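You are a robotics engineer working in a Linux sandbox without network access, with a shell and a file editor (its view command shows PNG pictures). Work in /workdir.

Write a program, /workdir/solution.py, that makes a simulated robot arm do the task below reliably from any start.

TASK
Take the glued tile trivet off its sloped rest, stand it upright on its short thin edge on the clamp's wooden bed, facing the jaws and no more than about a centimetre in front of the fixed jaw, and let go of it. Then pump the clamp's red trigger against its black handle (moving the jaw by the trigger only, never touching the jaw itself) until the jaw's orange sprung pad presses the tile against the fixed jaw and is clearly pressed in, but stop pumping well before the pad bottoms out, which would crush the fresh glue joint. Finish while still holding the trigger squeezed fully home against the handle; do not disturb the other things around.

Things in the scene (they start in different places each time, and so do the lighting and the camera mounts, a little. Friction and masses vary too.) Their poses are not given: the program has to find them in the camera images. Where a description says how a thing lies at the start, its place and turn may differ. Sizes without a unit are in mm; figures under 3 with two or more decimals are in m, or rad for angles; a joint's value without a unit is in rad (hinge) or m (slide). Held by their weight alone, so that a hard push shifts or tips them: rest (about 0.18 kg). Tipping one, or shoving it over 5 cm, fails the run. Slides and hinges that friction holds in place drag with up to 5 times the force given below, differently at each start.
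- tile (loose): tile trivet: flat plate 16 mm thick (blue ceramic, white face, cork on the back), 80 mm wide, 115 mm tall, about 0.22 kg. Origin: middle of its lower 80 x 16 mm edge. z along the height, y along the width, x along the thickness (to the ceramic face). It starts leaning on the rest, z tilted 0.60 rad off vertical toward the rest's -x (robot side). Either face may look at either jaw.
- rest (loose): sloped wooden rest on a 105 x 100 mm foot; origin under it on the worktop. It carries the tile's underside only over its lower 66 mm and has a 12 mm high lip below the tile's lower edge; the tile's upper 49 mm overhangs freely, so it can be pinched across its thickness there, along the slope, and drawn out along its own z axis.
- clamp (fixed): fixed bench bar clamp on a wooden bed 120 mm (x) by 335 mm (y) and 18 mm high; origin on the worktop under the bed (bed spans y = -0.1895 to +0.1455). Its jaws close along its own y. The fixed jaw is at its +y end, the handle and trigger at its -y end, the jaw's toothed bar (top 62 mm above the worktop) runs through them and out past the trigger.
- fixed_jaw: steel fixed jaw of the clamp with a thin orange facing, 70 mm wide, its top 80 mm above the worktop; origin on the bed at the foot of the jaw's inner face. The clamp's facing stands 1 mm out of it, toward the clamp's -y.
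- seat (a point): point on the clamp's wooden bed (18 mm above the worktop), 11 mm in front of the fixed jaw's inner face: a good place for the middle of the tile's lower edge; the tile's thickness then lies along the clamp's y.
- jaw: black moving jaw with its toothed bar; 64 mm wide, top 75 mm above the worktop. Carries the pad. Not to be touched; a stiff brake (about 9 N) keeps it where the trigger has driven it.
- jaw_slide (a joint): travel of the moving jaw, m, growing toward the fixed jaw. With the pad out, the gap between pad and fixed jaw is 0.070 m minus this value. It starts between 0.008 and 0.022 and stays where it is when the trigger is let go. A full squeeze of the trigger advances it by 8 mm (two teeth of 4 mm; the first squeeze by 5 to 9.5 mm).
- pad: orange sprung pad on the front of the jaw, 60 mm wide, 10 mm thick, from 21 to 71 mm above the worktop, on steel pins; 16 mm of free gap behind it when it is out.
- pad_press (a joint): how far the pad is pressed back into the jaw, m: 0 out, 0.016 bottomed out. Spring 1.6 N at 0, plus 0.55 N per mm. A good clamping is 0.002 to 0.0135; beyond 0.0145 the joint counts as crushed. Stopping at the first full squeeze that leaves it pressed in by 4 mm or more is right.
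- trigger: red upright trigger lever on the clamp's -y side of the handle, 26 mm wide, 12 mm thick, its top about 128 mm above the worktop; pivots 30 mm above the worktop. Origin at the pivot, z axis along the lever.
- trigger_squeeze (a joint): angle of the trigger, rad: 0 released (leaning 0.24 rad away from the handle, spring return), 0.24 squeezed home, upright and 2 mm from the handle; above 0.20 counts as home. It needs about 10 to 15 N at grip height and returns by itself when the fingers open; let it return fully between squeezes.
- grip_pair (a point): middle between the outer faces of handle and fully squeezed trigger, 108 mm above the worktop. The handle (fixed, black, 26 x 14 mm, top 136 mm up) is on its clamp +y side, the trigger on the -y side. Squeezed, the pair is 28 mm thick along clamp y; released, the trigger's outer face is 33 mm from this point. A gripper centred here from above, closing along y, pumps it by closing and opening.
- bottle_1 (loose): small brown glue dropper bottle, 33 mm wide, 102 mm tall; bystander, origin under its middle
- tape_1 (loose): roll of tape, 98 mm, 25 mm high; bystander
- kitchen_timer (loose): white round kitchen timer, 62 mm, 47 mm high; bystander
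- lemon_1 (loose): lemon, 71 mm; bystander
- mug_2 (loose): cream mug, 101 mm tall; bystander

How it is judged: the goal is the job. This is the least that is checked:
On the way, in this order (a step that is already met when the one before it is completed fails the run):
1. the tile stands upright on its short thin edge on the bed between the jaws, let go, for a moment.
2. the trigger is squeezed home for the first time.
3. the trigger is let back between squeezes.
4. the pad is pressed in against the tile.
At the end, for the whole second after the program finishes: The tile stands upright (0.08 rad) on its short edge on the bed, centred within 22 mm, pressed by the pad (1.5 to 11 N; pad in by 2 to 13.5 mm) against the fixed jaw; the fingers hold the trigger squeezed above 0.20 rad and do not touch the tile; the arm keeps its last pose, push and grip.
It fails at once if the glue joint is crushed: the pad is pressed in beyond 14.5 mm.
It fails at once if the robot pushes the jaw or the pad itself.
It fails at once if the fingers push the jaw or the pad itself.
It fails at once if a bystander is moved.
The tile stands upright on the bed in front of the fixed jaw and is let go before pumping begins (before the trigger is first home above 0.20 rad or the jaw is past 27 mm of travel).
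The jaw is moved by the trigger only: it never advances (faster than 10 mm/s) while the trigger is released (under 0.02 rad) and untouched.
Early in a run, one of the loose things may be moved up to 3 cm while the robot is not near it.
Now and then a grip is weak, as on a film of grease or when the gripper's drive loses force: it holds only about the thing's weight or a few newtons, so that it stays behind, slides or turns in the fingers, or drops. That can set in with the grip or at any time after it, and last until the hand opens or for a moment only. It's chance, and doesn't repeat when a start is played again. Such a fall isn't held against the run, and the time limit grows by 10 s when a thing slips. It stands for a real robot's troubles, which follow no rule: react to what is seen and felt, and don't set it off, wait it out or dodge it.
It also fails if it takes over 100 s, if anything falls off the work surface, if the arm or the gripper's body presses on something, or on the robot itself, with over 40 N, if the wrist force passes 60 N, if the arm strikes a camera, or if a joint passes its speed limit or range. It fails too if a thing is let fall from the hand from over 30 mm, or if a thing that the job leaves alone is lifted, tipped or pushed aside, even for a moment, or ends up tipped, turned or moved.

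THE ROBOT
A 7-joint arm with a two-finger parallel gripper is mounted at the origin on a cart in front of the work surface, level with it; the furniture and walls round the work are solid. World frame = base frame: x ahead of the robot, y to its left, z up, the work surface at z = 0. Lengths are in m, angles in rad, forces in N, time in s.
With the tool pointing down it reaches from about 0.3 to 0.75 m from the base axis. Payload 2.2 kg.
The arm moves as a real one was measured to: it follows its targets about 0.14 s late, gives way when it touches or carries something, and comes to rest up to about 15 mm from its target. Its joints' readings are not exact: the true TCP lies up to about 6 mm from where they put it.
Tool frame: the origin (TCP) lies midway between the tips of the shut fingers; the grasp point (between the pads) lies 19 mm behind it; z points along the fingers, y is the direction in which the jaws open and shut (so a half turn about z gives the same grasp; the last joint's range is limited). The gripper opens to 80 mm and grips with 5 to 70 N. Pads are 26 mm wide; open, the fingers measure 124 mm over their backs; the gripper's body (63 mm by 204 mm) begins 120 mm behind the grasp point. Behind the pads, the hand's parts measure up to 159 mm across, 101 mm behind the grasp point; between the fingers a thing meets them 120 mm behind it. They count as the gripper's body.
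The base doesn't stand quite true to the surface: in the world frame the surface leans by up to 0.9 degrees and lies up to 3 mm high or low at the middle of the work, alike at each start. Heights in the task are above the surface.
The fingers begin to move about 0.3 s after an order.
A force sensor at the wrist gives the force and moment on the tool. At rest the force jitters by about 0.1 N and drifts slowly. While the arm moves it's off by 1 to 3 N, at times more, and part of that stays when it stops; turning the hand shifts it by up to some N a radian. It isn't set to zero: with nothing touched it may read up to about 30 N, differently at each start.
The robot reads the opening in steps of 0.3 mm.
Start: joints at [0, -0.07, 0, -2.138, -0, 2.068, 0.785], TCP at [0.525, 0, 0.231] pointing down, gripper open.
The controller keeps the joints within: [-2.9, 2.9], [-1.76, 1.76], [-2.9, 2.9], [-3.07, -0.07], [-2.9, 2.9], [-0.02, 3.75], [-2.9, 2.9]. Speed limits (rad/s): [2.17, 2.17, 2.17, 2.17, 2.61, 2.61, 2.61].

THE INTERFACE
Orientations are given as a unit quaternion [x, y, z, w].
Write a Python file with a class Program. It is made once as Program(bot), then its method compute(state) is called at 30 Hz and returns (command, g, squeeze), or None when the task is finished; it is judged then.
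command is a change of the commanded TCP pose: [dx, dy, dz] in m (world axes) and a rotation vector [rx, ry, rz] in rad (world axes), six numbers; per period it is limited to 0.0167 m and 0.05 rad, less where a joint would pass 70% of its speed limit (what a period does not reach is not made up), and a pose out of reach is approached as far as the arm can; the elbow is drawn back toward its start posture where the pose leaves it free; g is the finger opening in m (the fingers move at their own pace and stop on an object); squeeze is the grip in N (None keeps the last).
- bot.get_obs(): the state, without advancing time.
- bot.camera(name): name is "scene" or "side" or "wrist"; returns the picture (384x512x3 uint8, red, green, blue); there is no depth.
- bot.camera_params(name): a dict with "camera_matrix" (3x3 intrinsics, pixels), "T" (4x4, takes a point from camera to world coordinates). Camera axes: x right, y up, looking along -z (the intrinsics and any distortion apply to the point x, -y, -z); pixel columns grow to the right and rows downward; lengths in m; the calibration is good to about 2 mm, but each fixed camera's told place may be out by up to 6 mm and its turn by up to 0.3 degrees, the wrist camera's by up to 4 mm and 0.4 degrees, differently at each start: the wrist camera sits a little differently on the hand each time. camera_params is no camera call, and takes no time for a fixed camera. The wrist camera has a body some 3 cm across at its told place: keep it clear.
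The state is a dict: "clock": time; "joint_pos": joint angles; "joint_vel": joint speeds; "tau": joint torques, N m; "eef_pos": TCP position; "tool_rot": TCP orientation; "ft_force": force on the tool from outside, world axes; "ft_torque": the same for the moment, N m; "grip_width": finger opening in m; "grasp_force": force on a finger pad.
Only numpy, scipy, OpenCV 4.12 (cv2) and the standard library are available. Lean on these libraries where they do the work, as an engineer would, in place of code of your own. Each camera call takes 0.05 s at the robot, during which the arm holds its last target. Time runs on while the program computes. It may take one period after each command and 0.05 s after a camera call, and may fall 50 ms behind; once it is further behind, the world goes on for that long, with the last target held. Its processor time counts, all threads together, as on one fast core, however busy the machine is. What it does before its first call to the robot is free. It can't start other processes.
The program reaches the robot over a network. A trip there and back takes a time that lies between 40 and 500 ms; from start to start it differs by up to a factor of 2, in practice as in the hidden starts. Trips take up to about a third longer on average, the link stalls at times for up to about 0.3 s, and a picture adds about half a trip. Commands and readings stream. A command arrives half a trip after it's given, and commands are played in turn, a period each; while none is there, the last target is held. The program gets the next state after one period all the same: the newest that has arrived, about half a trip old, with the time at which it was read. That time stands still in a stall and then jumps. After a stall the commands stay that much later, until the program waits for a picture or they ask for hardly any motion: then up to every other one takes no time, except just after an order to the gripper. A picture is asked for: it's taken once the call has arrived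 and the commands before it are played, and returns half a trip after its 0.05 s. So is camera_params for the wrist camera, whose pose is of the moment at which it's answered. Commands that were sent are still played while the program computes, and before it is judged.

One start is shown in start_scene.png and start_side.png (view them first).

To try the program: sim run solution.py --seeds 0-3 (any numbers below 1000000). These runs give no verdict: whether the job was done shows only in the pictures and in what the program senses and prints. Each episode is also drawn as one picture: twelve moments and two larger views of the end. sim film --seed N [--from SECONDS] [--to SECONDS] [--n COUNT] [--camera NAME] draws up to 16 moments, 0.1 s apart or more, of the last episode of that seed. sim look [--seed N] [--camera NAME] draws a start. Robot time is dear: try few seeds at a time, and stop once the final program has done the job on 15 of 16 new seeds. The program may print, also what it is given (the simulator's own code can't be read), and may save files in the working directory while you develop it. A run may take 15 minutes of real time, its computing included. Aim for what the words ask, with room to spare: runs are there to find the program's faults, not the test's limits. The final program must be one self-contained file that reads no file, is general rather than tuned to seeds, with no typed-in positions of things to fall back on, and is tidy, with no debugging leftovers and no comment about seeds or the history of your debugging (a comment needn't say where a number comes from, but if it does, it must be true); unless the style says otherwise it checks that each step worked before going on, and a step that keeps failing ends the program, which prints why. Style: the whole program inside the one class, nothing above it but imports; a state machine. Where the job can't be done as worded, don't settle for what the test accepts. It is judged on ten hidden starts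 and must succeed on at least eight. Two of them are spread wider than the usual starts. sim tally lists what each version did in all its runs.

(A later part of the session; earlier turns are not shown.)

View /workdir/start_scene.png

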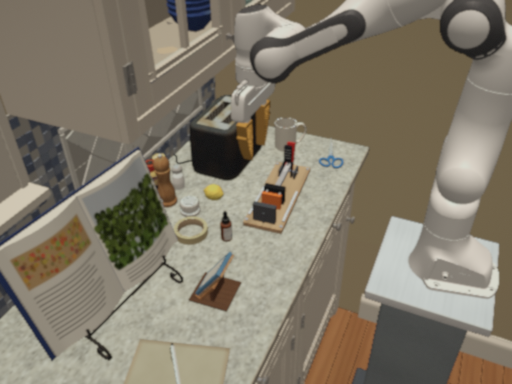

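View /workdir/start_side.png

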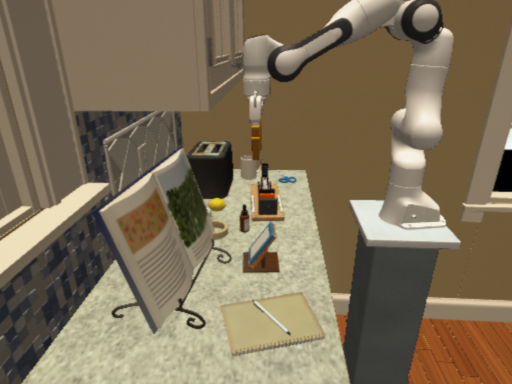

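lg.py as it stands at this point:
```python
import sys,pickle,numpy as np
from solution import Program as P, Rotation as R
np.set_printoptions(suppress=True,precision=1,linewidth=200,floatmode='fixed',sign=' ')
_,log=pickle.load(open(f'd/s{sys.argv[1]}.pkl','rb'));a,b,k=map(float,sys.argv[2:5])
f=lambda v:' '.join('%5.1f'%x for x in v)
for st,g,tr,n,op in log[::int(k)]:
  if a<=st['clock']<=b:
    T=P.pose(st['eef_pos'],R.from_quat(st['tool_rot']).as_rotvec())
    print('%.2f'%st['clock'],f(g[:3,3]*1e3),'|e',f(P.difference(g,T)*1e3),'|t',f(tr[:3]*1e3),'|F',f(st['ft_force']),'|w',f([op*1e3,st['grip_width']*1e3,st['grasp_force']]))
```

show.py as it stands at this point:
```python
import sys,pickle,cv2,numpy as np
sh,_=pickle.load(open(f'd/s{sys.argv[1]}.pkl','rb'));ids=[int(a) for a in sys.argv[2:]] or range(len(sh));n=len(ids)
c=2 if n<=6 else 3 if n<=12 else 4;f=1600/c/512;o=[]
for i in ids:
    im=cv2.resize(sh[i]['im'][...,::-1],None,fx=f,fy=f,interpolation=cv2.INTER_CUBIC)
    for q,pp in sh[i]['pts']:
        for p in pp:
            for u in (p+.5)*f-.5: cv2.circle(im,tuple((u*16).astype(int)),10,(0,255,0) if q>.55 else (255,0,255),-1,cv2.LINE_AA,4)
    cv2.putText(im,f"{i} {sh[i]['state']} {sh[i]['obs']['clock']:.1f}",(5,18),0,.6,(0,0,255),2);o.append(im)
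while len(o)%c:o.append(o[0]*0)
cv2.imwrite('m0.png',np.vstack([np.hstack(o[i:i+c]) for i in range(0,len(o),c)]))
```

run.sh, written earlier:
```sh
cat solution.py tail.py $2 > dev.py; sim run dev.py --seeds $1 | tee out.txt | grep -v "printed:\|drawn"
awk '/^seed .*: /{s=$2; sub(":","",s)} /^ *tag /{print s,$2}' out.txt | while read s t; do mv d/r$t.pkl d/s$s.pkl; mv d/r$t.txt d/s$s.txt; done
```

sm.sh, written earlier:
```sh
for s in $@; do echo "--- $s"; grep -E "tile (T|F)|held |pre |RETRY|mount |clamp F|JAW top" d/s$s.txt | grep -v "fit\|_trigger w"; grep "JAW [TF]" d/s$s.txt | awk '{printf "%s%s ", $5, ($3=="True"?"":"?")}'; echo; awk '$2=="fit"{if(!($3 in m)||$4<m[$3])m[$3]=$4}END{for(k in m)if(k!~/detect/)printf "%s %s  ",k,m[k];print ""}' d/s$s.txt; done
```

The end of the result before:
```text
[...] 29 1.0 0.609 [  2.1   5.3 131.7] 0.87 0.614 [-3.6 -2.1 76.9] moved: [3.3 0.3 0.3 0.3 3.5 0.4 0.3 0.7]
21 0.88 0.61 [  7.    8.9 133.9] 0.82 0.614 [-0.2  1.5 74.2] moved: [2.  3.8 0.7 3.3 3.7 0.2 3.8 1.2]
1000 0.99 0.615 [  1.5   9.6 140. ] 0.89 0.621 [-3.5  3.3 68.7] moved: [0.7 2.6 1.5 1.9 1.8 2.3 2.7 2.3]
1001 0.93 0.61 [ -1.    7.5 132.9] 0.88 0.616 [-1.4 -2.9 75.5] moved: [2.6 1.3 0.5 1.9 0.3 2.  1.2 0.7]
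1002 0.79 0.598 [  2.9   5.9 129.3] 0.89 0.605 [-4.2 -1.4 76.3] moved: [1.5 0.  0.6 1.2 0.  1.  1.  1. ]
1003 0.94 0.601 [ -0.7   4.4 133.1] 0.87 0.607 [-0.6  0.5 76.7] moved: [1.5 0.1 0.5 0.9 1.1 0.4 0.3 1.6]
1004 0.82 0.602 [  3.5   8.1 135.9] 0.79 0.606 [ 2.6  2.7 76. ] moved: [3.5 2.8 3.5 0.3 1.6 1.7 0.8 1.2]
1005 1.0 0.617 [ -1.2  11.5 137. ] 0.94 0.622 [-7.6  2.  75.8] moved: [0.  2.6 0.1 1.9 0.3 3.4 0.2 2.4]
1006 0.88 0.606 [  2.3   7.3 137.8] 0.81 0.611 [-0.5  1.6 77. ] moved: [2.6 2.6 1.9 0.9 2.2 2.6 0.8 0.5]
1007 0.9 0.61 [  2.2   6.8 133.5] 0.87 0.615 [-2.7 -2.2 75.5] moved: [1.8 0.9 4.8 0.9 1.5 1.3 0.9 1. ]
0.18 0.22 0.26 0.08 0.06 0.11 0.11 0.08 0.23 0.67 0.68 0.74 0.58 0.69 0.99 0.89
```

```bash
cd /workdir; md5sum solution.py; cat > ends.py <<'E'
import sys,re,cv2,numpy as np
o=[]
for s,f in re.findall(r'seed (\d+) drawn, picture: (\S+)',open(sys.argv[1]).read()):
    a=cv2.imread(f);r=lambda b,w:cv2.resize(b,(w,300),interpolation=cv2.INTER_CUBIC)
    t=np.hstack([r(np.vstack([a[70:190,60:230],a[520:640,960:1130]]),212),r(a[800:1040,0:380],400),r(a[820:1020,820:1020],300)])
    cv2.putText(t,s,(220,22),0,.8,(0,0,255),2);o.append(t)
if len(o)%2:o.append(o[0]*0)
cv2.imwrite('m0.png',np.vstack([np.hstack(o[i:i+2]) for i in range(0,len(o),2)]))
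E
sim run solution.py --seeds 2000-2007 > f1.txt; grep -v "drawn\|printed" f1.txt | sed 's/peaks (.*):/ /'; python3 ends.py f1.txt
```

View /workdir/m0.png

```text
703a4a9c289bb308c0474337f92a7b59  solution.py
seed 2000: ran (52.39 s, 0.94 s of it while the program computed)
    {'wrist_N': 4.49, 'joint_speed': 0.33}
    Trying again: the tile did not come firmly with the hand.
    Trying again: the tile did not come firmly with the hand.
    Trying again: the tile did not come firmly with the hand.
    Stopped: the tile did not come firmly with the hand.
seed 2001: ran (64.89 s, 0.79 s of it while the program computed)
    {'wrist_N': 9.41, 'joint_speed': 0.33}
    Done: trigger held home, pad pressed in by about 7.7 mm.
seed 2002: ran (56.65 s, 0.72 s of it while the program computed)
    {'wrist_N': 12.3, 'joint_speed': 0.29}
    Done: trigger held home, pad pressed in by about 7.7 mm.
seed 2003: ran (87.06 s, 1.64 s of it while the program computed)
    {'wrist_N': 9.58, 'joint_speed': 0.34}
    Trying again: the tile is not between the jaws.
    Done: trigger held home, pad pressed in by about 10.7 mm.
seed 2004: ran (54.6 s, 0.61 s of it while the program computed)
    {'wrist_N': 8.66, 'joint_speed': 0.33}
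    Done: trigger held home, pad pressed in by about 3.6 mm.
seed 2005: ran (52.94 s, 0.62 s of it while the program computed)
    {'wrist_N': 8.98, 'joint_speed': 0.28}
    Done: trigger held home, pad pressed in by about 7.4 mm.
seed 2006: ran (49.22 s, 0.66 s of it while the program computed)
    {'wrist_N': 8.67, 'joint_speed': 0.31}
    Done: trigger held home, pad pressed in by about 3.4 mm.
seed 2007: ran (54.73 s, 0.67 s of it while the program computed)
    {'wrist_N': 8.56, 'joint_speed': 0.26}
    Done: trigger held home, pad pressed in by about 3.6 mm.
8 run
```

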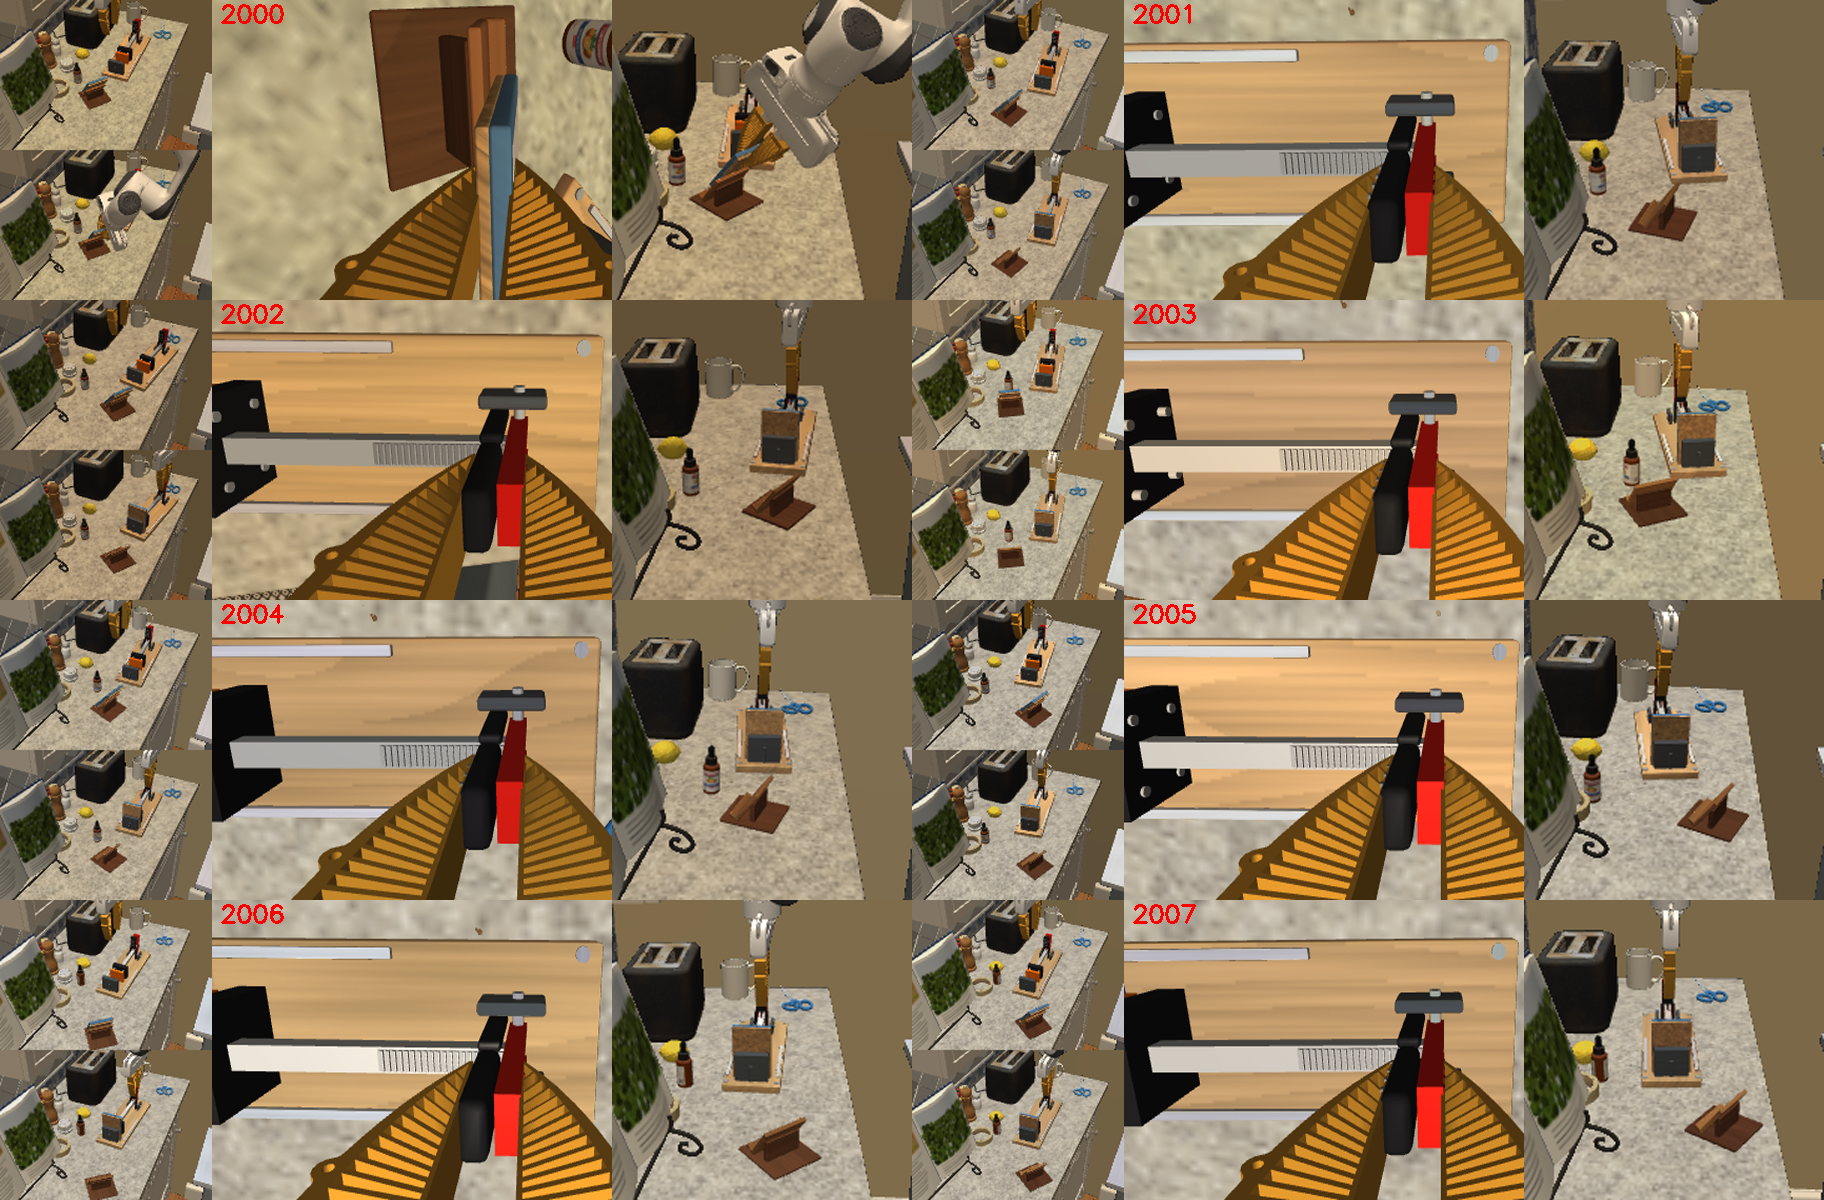

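```bash
cd /workdir; cat > stop.py <<'E'
    MAX_TRIES=2
E
bash run.sh 2000 stop.py; bash run.sh 2003; bash sm.sh 2000 2003; head -8 d/s2003.txt; grep -A26 "== check_tile" d/s2003.txt | head -28 | cut -c1-90; python3 lg.py 2000 15 21 5; python3 show.py 2000 3 4; cp m0.png a.png; python3 show.py 2003 0 7 -6 -1; python3 -c "
import cv2,numpy as np
cv2.imwrite('m0.png',np.vstack([cv2.imread('a.png'),cv2.imread('m0.png')]))"
```

View /workdir/m0.png

```text
seed 2000: ran (29.62 s, 0.62 s of it while the program computed)
  peaks (forces smoothed over 0.04 s; joint_speed as a share of its limit): {'wrist_N': 5.01, 'joint_speed': 0.33}
    tag 29173
    Trying again: the tile did not come firmly with the hand.
    Stopped: the tile did not come firmly with the hand.
1 run
seed 2003: stopped at 100.01 s: out of time (100.01 s, 1.9 s of it while the program computed)
  peaks (forces smoothed over 0.04 s; joint_speed as a share of its limit): {'wrist_N': 9.04, 'joint_speed': 0.34}
    tag 20243
    Trying again: the tile stands off its seat.
    Trying again: the tile did not come firmly with the hand.
    Trying again: the tile did not come firmly with the hand.
    Trying again: the tile did not come firmly with the hand.
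1 run
--- 2000
  2.2  mount [-0.1  0.5  0.1  0.   0.   0. ]
  6.0  tile True [558.3 135.8  13.8] [-703.5 -605.5    4.9]
  9.6  tile True [561.1 132.7  16.5] [-711.5 -606.2    8.8] in clamp [ 54.9 253.8  18.2] [-701.3 -597.4    5. ]
 13.5  tile True [562.5 132.2  19.5] [-716.2 -629.2    9.1] in clamp [ 56.5 253.4  21.2] [-705.8 -620.5    5.3]
 15.1  pre  [-1.6  1.5 76.8] [   4.5  -18.3 -999.8] [ -2.8 999.8 -18.3]
 16.8  held True [-44.    0.  125.8] [    6.9     0.  -1000. ]
 17.5 RETRY the tile did not come firmly with the hand
 20.2  tile True [555.7 128.1  17.7] [-729.2 -628.7   10.1] in clamp [ 49.6 249.1  19.5] [-718.8 -620.     6.1]
 21.5  tile True [555.9 127.9  17.4] [-728.4 -628.9   11.3] in clamp [ 49.8 249.   19.2] [-718.  -620.2    7.3]
 24.5  tile True [555.7 129.2  19.1] [-729.  -628.8   10.5] in clamp [ 49.7 250.2  20.8] [-718.6 -620.1    6.4]
 25.8  pre  [-0.8 -0.1 75.9] [    2.5    -1.1 -1000. ] [   5.5 1000.    -1.1]
 27.4  held True [-41.3   0.  122.9] [    4.8     0.  -1000. ]
 28.1 RETRY the tile did not come firmly with the hand
9.78 
calibrate_mount 0.49  track_jaw 0.8  match_tile 0.56  
--- 2003
  2.1  mount [ 1.7  1.8 -3.5 -0.   0.  -0. ]
  6.0  tile True [542.8 152.1  12.4] [-1074.   -596.6     8.5]
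  9.2  tile True [544.5 147.2  16. ] [-1088.8  -600.6    12.2] in clamp [123.4 222.7  18. ] [-1274.3  -599.5     8. ]
 12.7  tile True [545.  148.1  17.5] [-1090.   -605.5    14.9] in clamp [124.1 223.5  19.5] [-1275.5  -604.4    10.7]
 13.9  pre  [-2.   0.3 77.5] [   -1.2     2.1 -1000. ] [  -3.2 1000.     2.1]
 15.4  held True [-2.9  0.  78.1] [   -1.2     0.  -1000. ]
 19.6  held True [-28.1   0.   75.1] [ 254.1    0.  -967.2]
 23.1  held True [-4.   0.  78.5] [    9.8     0.  -1000. ]
 28.1 RETRY the tile stands off its seat
 28.1  tile T placed [ 14.8 109.3  15.2] [-1518.3   -12.3     4.9]
 30.6  tile True [453.   11.7   8.9] [-1369.2   -13.1     7.3] in clamp [  7.8 106.9  10.7] [-1558.4   -11.6     5.1]
 33.1  tile True [457.1  12.2  15. ] [-1365.6   -13.2     8.1] in clamp [ 11.9 106.6  16.9] [-1554.8   -11.8     5.8]
 35.7  pre  [-1.2  1.9 75.5] [    5.8    -5.1 -1000. ] [   5.8 1000.    -5.1]
 37.3  held True [-52.1   0.  133.2] [    8.7     0.  -1000. ]
 38.0 RETRY the tile did not come firmly with the hand
 40.6  tile True [447.8  10.6  11.2] [-1364.7   -12.7     8.5] in clamp [  2.6 106.8  13. ] [-1553.9   -11.3     6.2]
 41.9  tile True [448.5  10.7  12. ] [-1364.   -12.     9.] in clamp [  3.2 106.7  13.9] [-1553.2   -10.5     6.8]
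 44.1  tile True [449.4  10.7  13.4] [-1362.9   -11.6     9.7] in clamp [  4.1 106.5  15.3] [-1552.1   -10.2     7.4]
 45.4  pre  [ 4.   0.6 77.4] [   -2.1     1.5 -1000. ] [   2.4 1000.     1.5]
 47.0  held True [-35.7   0.  126.2] [    0.2     0.  -1000. ]
 47.7 RETRY the tile did not come firmly with the hand
 50.3  tile True [448.   10.7   9.7] [-1358.4    -9.5    10.1] in clamp [  2.7 106.8  11.5] [-1547.6    -8.1     7.9]
 51.5  tile True [448.1  10.9   9.6] [-1359.1    -8.     10.6] in clamp [  2.8 107.   11.4] [-1548.3    -6.5     8.3]
 53.7  tile True [451.2  11.1  14.9] [-1358.3    -7.2    11.3] in clamp [  5.9 106.6  16.8] [-1547.6    -5.8     9.1]
 55.0  pre  [ 3.  -0.4 74. ] [   -4.2     2.8 -1000. ] [  -0.9 1000.     2.9]
 56.6  held True [-42.    0.  127.1] [   -1.7     0.  -1000. ]
 57.3 RETRY the tile did not come firmly with the hand
 60.1  tile True [451.1   9.7  11. ] [-1365.1    -5.8    13.1] in clamp [  5.6 105.2  12.8] [-1554.3    -4.4    10.9]
 61.2  tile True [450.9   9.7  10.7] [-1364.2    -4.3    14.5] in clamp [  5.4 105.3  12.5] [-1553.5    -2.9    12.3]
 63.5  tile True [451.9   9.7  12.6] [-1364.6    -3.9    15.4] in clamp [  6.4 105.1  14.5] [-1553.9    -2.4    13.1]
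 64.8  pre  [ 0.8 -0.6 78. ] [   -4.6     1.8 -1000. ] [  -1.7 1000.     1.8]
 66.5  held True [ 0.7  0.  78.5] [   -4.6     0.  -1000. ]
 68.6  held True [ 0.7  0.  78.5] [   -4.4     0.  -1000. ]
 72.0  held True [ 0.7  0.  78.5] [   -4.4     0.  -1000. ]
 77.8  tile T placed [  1.8 106.3  14.4] [-1578.2     5.6     3.7]
11.51 11.66 17.12 24.73 32.32 40.28 48.01 
calibrate_mount 0.53  track_jaw 0.87  track_clamp 0.63  match_tile 0.33  
  0.1 == find_clamp w 80.4 F 0.0 err [-0.3 -0.3  0.  -0.   0.  -0. ]
  2.1 shot 0 err [ -7.7  -3.8   3.6 -11.9  -4.2  12.8] w 80.1 F 0.0 [-1.7 -1.   4.7]
  2.1    fit calibrate_mount 0.53 [-1.7  0.2  3.5 -0.   0.  -0. ] 15ms
  2.1  mount [ 1.7  1.8 -3.5 -0.   0.  -0. ]
  2.1    fit detect_clamp 0.09 [-1.6 -4.7 -0.6 -0.4  0.6  5.2] 27ms
  2.1    fit detect_clamp 0.06 [-4.4 -3.2  0.1  0.   0.2 44.2] 28ms
  2.1    fit detect_clamp 0.88 [-0.7 -0.1 -2.5 -0.  -3.6 -0.1] 32ms
  2.1    fit detect_clamp 0.3 [-1.3 -1.9 -2.3  1.6  4.   1.6] 28ms
 25.8 == check_tile w 78.4 F 0.0 err [-7.5 -2.8 46.2 -9.3 -7.8 -8.8]
 28.1 shot 7 err [ 1.2 -6.3  2.4 -9.  11.5 13.3] w 80.1 F 0.0 [-1.9 -1.   4.8]
 28.1    fit track_clamp 0.76 [-1.4  0.4 -2.6 -0.6 -3.7 -8.2] 32ms
 28.1  clamp True [465.4 -94.7  -1.7  -1.2  -2.4 189.2] slide 11.51
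 28.1    fit match_tile 0.58 [ 1.5  1.7  2.6  3.6 -1.8 40.7] 24ms
 28.1    fit match_tile 0.6 [-6.3 -1.3  0.6  3.  67.7 52.8] 23ms
 28.1    fit match_tile 0.6 [-14.8  -0.6   0.1   2.9 145.2  53.1] 27ms
 28.1    fit match_tile 0.33 [-1.1  1.4 -2.6  1.1 -3.  58.1] 23ms
 28.1    fit match_tile 0.37 [-0.1  1.8 -2.3  1.  -8.6 58.8] 27ms
 28.1    fit match_tile 0.37 [-0.   2.4 -1.   0.7 -7.3 57.9] 28ms
 28.1    fit match_tile 0.36 [ 1.1  3.5  1.1  1.2 -7.2 68.3] 28ms
 28.1    fit match_tile 0.36 [ 0.2  4.4  1.9  1.8 12.5 63.3] 24ms
 28.1    fit match_tile 0.39 [-0.6  3.   2.7  0.1 39.9 57.1] 24ms
 28.1    fit match_tile 0.45 [-2.  -1.  -6.3 -1.5  0.8 38.9] 19ms
 28.1    fit match_tile 0.45 [-4.8 -1.3 -9.2 -2.   8.3 42.1] 24ms
 28.1    fit match_tile 0.47 [-6.7 -2.2 -8.9 -2.2 27.8 53. ] 20ms
 28.1    fit match_tile 0.4 [ 0.7  1.1 -0.2  0.   2.7 38.1] 23ms
 28.1    fit match_tile 0.4 [ 0.7  2.3 -0.4 -0.1  3.  33. ] 19ms
 28.1    fit match_tile 0.45 [ -7.2   1.8   2.5   1.9 -20.3 -22.9] 24ms
 28.1    fit match_tile 0.56 [ -6.9  -2.5   1.3  -0.8 -18.6  51.4] 24ms
 28.1    fit match_tile 0.33 [-0.1  0.1  0.   0.  -1.2 -3. ] 20ms
 28.1 RETRY the tile stands off its seat
 28.1  tile T placed [ 14.8 109.3  15.2] [-1518.3   -12.3     4.9]
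 28.1 == reach_tile w 80.1 F 0.0 err [ 1.3 -5.9  2.3 -9.1 11.5 13.4]
 30.6 shot 8 err [  1.5   3.9  -1.8  12.   -6.3 -18.8] w 55.9 F 0.0 [-1.6 -1.2  4.3]
 30.6    fit match_tile 0.88 [  0.1   1.6   1.5   0.3   0.8 -40. ] 23ms
 30.6  tile True [453.   11.7   8.9] [-1369.2   -13.1     7.3] in clamp [  7.8 106.9  10.7
--
15.11 526.6 161.4  81.2 |e  -2.2  -1.3  -0.2   2.1   5.8  -2.1 |t   6.8   5.5   0.3 |F  -2.9  -0.1   2.2 |w   0.0  13.9  45.0
15.28 523.9 163.7  87.3 |e  -4.9   1.0   5.9   2.5   5.9  -2.3 |t   6.2   5.1   0.2 |F  -3.1  -0.0   2.0 |w   0.0  13.9  45.0
15.43 519.9 167.1  96.4 |e  -8.9   4.3  14.9   2.8   6.0  -2.5 |t   5.7   4.8   0.1 |F  -2.9   0.1   1.9 |w   0.0  13.9  45.0
15.59 516.4 170.0 104.1 |e -12.4   7.2  22.7   3.1   6.1  -2.7 |t   5.2   4.4  -0.0 |F  -2.6  -0.1   1.3 |w   0.0  13.9  45.0
15.76 515.3 171.0 106.6 |e -13.4   7.9  25.2   3.2   6.2  -3.4 |t   4.7   4.1  -0.1 |F  -2.2  -0.9   0.5 |w   0.0  13.9  45.0
15.94 515.3 171.0 106.6 |e -12.4   4.6  24.8  -1.5   5.5  -1.8 |t   4.7   4.1  -0.1 |F  -1.9  -0.3  -0.0 |w   0.0  13.9  45.0
16.08 515.3 171.0 106.6 |e -10.7   0.4  21.4  -7.2   7.1   4.0 |t   4.7   4.1  -0.1 |F  -1.9  -0.1  -0.3 |w   0.0  13.9  45.0
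16.27 515.3 171.0 106.6 |e  -9.5  -4.6  14.1 -11.6  11.3   5.1 |t   4.7   4.1  -0.1 |F  -2.5  -0.0   0.0 |w   0.0  13.9  45.0
16.84 515.9 170.4 105.2 |e  -9.0  -5.8  10.4 -12.0  13.3   5.4 |t   4.0   2.7   0.1 |F  -2.2   0.2  -0.6 |w   0.0  13.9  45.0
17.01 519.1 167.8  98.1 |e  -5.9  -8.4   3.4 -12.0  13.3   5.4 |t   2.7   0.3   0.4 |F  -2.3   0.0  -0.5 |w   0.0  13.9  45.0
17.18 523.2 164.4  89.0 |e  -1.8 -11.6  -5.7 -11.1  13.0   5.2 |t   1.4  -2.1   0.8 |F  -2.2   0.2  -0.3 |w   0.0  13.9  45.0
17.35 526.3 161.7  82.0 |e   1.9 -12.7 -12.1  -9.0  11.2   6.1 |t   0.2  -4.3   1.1 |F  -2.3   0.6  -0.2 |w   0.0  13.9  45.0
17.52 526.9 161.2  80.6 |e   4.3  -6.8 -10.3  -3.9   4.9  14.0 |t  -0.2  -5.3   1.2 |F  -2.5   0.4  -0.1 |w  56.0  13.9  45.0
17.68 526.9 161.2  80.6 |e   4.4  -0.3  -4.3   1.9  -2.4  15.8 |t  -0.2  -5.3   1.2 |F  -1.9   0.1  -0.4 |w  56.0  13.9  45.0
17.85 526.9 161.2  80.6 |e   3.4   1.8  -2.0   4.7  -3.6  11.8 |t  -0.2  -5.3   1.2 |F  -3.6   1.0   3.3 |w  56.0  13.9  45.0
18.02 526.9 161.2  80.6 |e   3.4   1.8  -2.0   4.7  -3.6  11.7 |t  -0.2  -5.3   1.2 |F  -3.8   0.7   3.3 |w  56.0  13.9  45.0
18.18 526.9 161.2  80.6 |e   3.3   2.0  -2.0   4.8  -3.5  11.7 |t  -0.2  -5.3   1.2 |F  -2.5   0.2   1.6 |w  56.0  24.7   0.0
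18.35 526.9 161.2  80.6 |e   2.7   3.2  -2.1   5.7  -3.0  12.8 |t  -0.2  -5.3   1.2 |F  -2.1  -0.1   1.7 |w  56.0  41.2   0.0
18.51 526.8 161.3  80.9 |e   2.4   3.7  -1.8   5.9  -2.9  13.2 |t  -0.1  -5.0   1.2 |F  -2.1   0.2   1.6 |w  56.0  54.5   0.0
18.68 521.8 165.5  90.3 |e  -2.6   7.9   7.6   5.9  -2.9  13.2 |t   0.4  -4.0   1.0 |F  -2.1   0.3   1.5 |w  56.0  55.9   0.0
18.84 512.7 173.1 107.3 |e -11.6  15.4  24.6   5.8  -2.9  13.2 |t   0.9  -2.9   0.8 |F  -2.1  -0.0   1.7 |w  56.0  55.9   0.0
19.02 503.7 180.6 124.2 |e -20.6  22.4  41.5   5.3  -3.1  11.6 |t   1.4  -1.9   0.6 |F  -2.0  -0.3   1.7 |w  56.0  55.9   0.0
19.17 498.7 184.8 133.7 |e -25.0  20.9  47.4   2.0  -1.3   1.2 |t   1.6  -1.4   0.5 |F  -1.9  -0.0   1.0 |w  56.0  55.9   0.0
19.35 498.5 184.9 134.0 |e -21.4   9.3  30.5  -1.1   2.6  -5.5 |t   1.6  -1.5   0.5 |F  -2.3  -0.6   1.8 |w  56.0  55.9   0.0
19.51 498.5 184.9 134.0 |e -16.6  -0.3  12.4  -2.0  10.1 -10.7 |t   1.6  -1.5   0.5 |F  -2.3   0.3   2.4 |w  56.0  55.9   0.0
19.68 498.5 184.9 134.0 |e -12.6  -3.1   3.6  -3.3  15.2 -14.1 |t   1.6  -1.5   0.5 |F  -2.6   0.3   1.9 |w  56.0  55.9   0.0
20.27 498.1 184.5 133.4 |e -10.5  -2.0   4.6  -2.5   9.8 -15.9 |t   1.4  -1.4   0.5 |F  -2.5  -0.2   1.8 |w  56.0  55.9   0.0
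20.44 495.5 181.6 129.7 |e -13.1  -4.8   0.9 -11.9  -2.3 -27.4 |t   0.3  -0.3   0.1 |F  -2.5  -0.0   1.9 |w  56.0  55.9   0.0
20.61 494.7 180.7 128.5 |e -13.9  -5.6  -0.3 -14.5  -6.3 -30.9 |t   0.0  -0.0   0.0 |F  -2.3   0.2   1.9 |w  56.0  55.9   0.0
20.77 494.7 180.7 128.5 |e -11.4  -3.3   1.1  -6.5  -9.6 -26.9 |t   0.0  -0.0   0.0 |F  -2.0  -0.2   1.8 |w  56.0  55.9   0.0
20.93 494.7 180.7 128.5 |e  -7.4  -1.9   3.4  -2.4 -10.4 -16.8 |t   0.0  -0.0   0.0 |F  -2.2   0.3   2.0 |w  56.0  55.9   0.0
```

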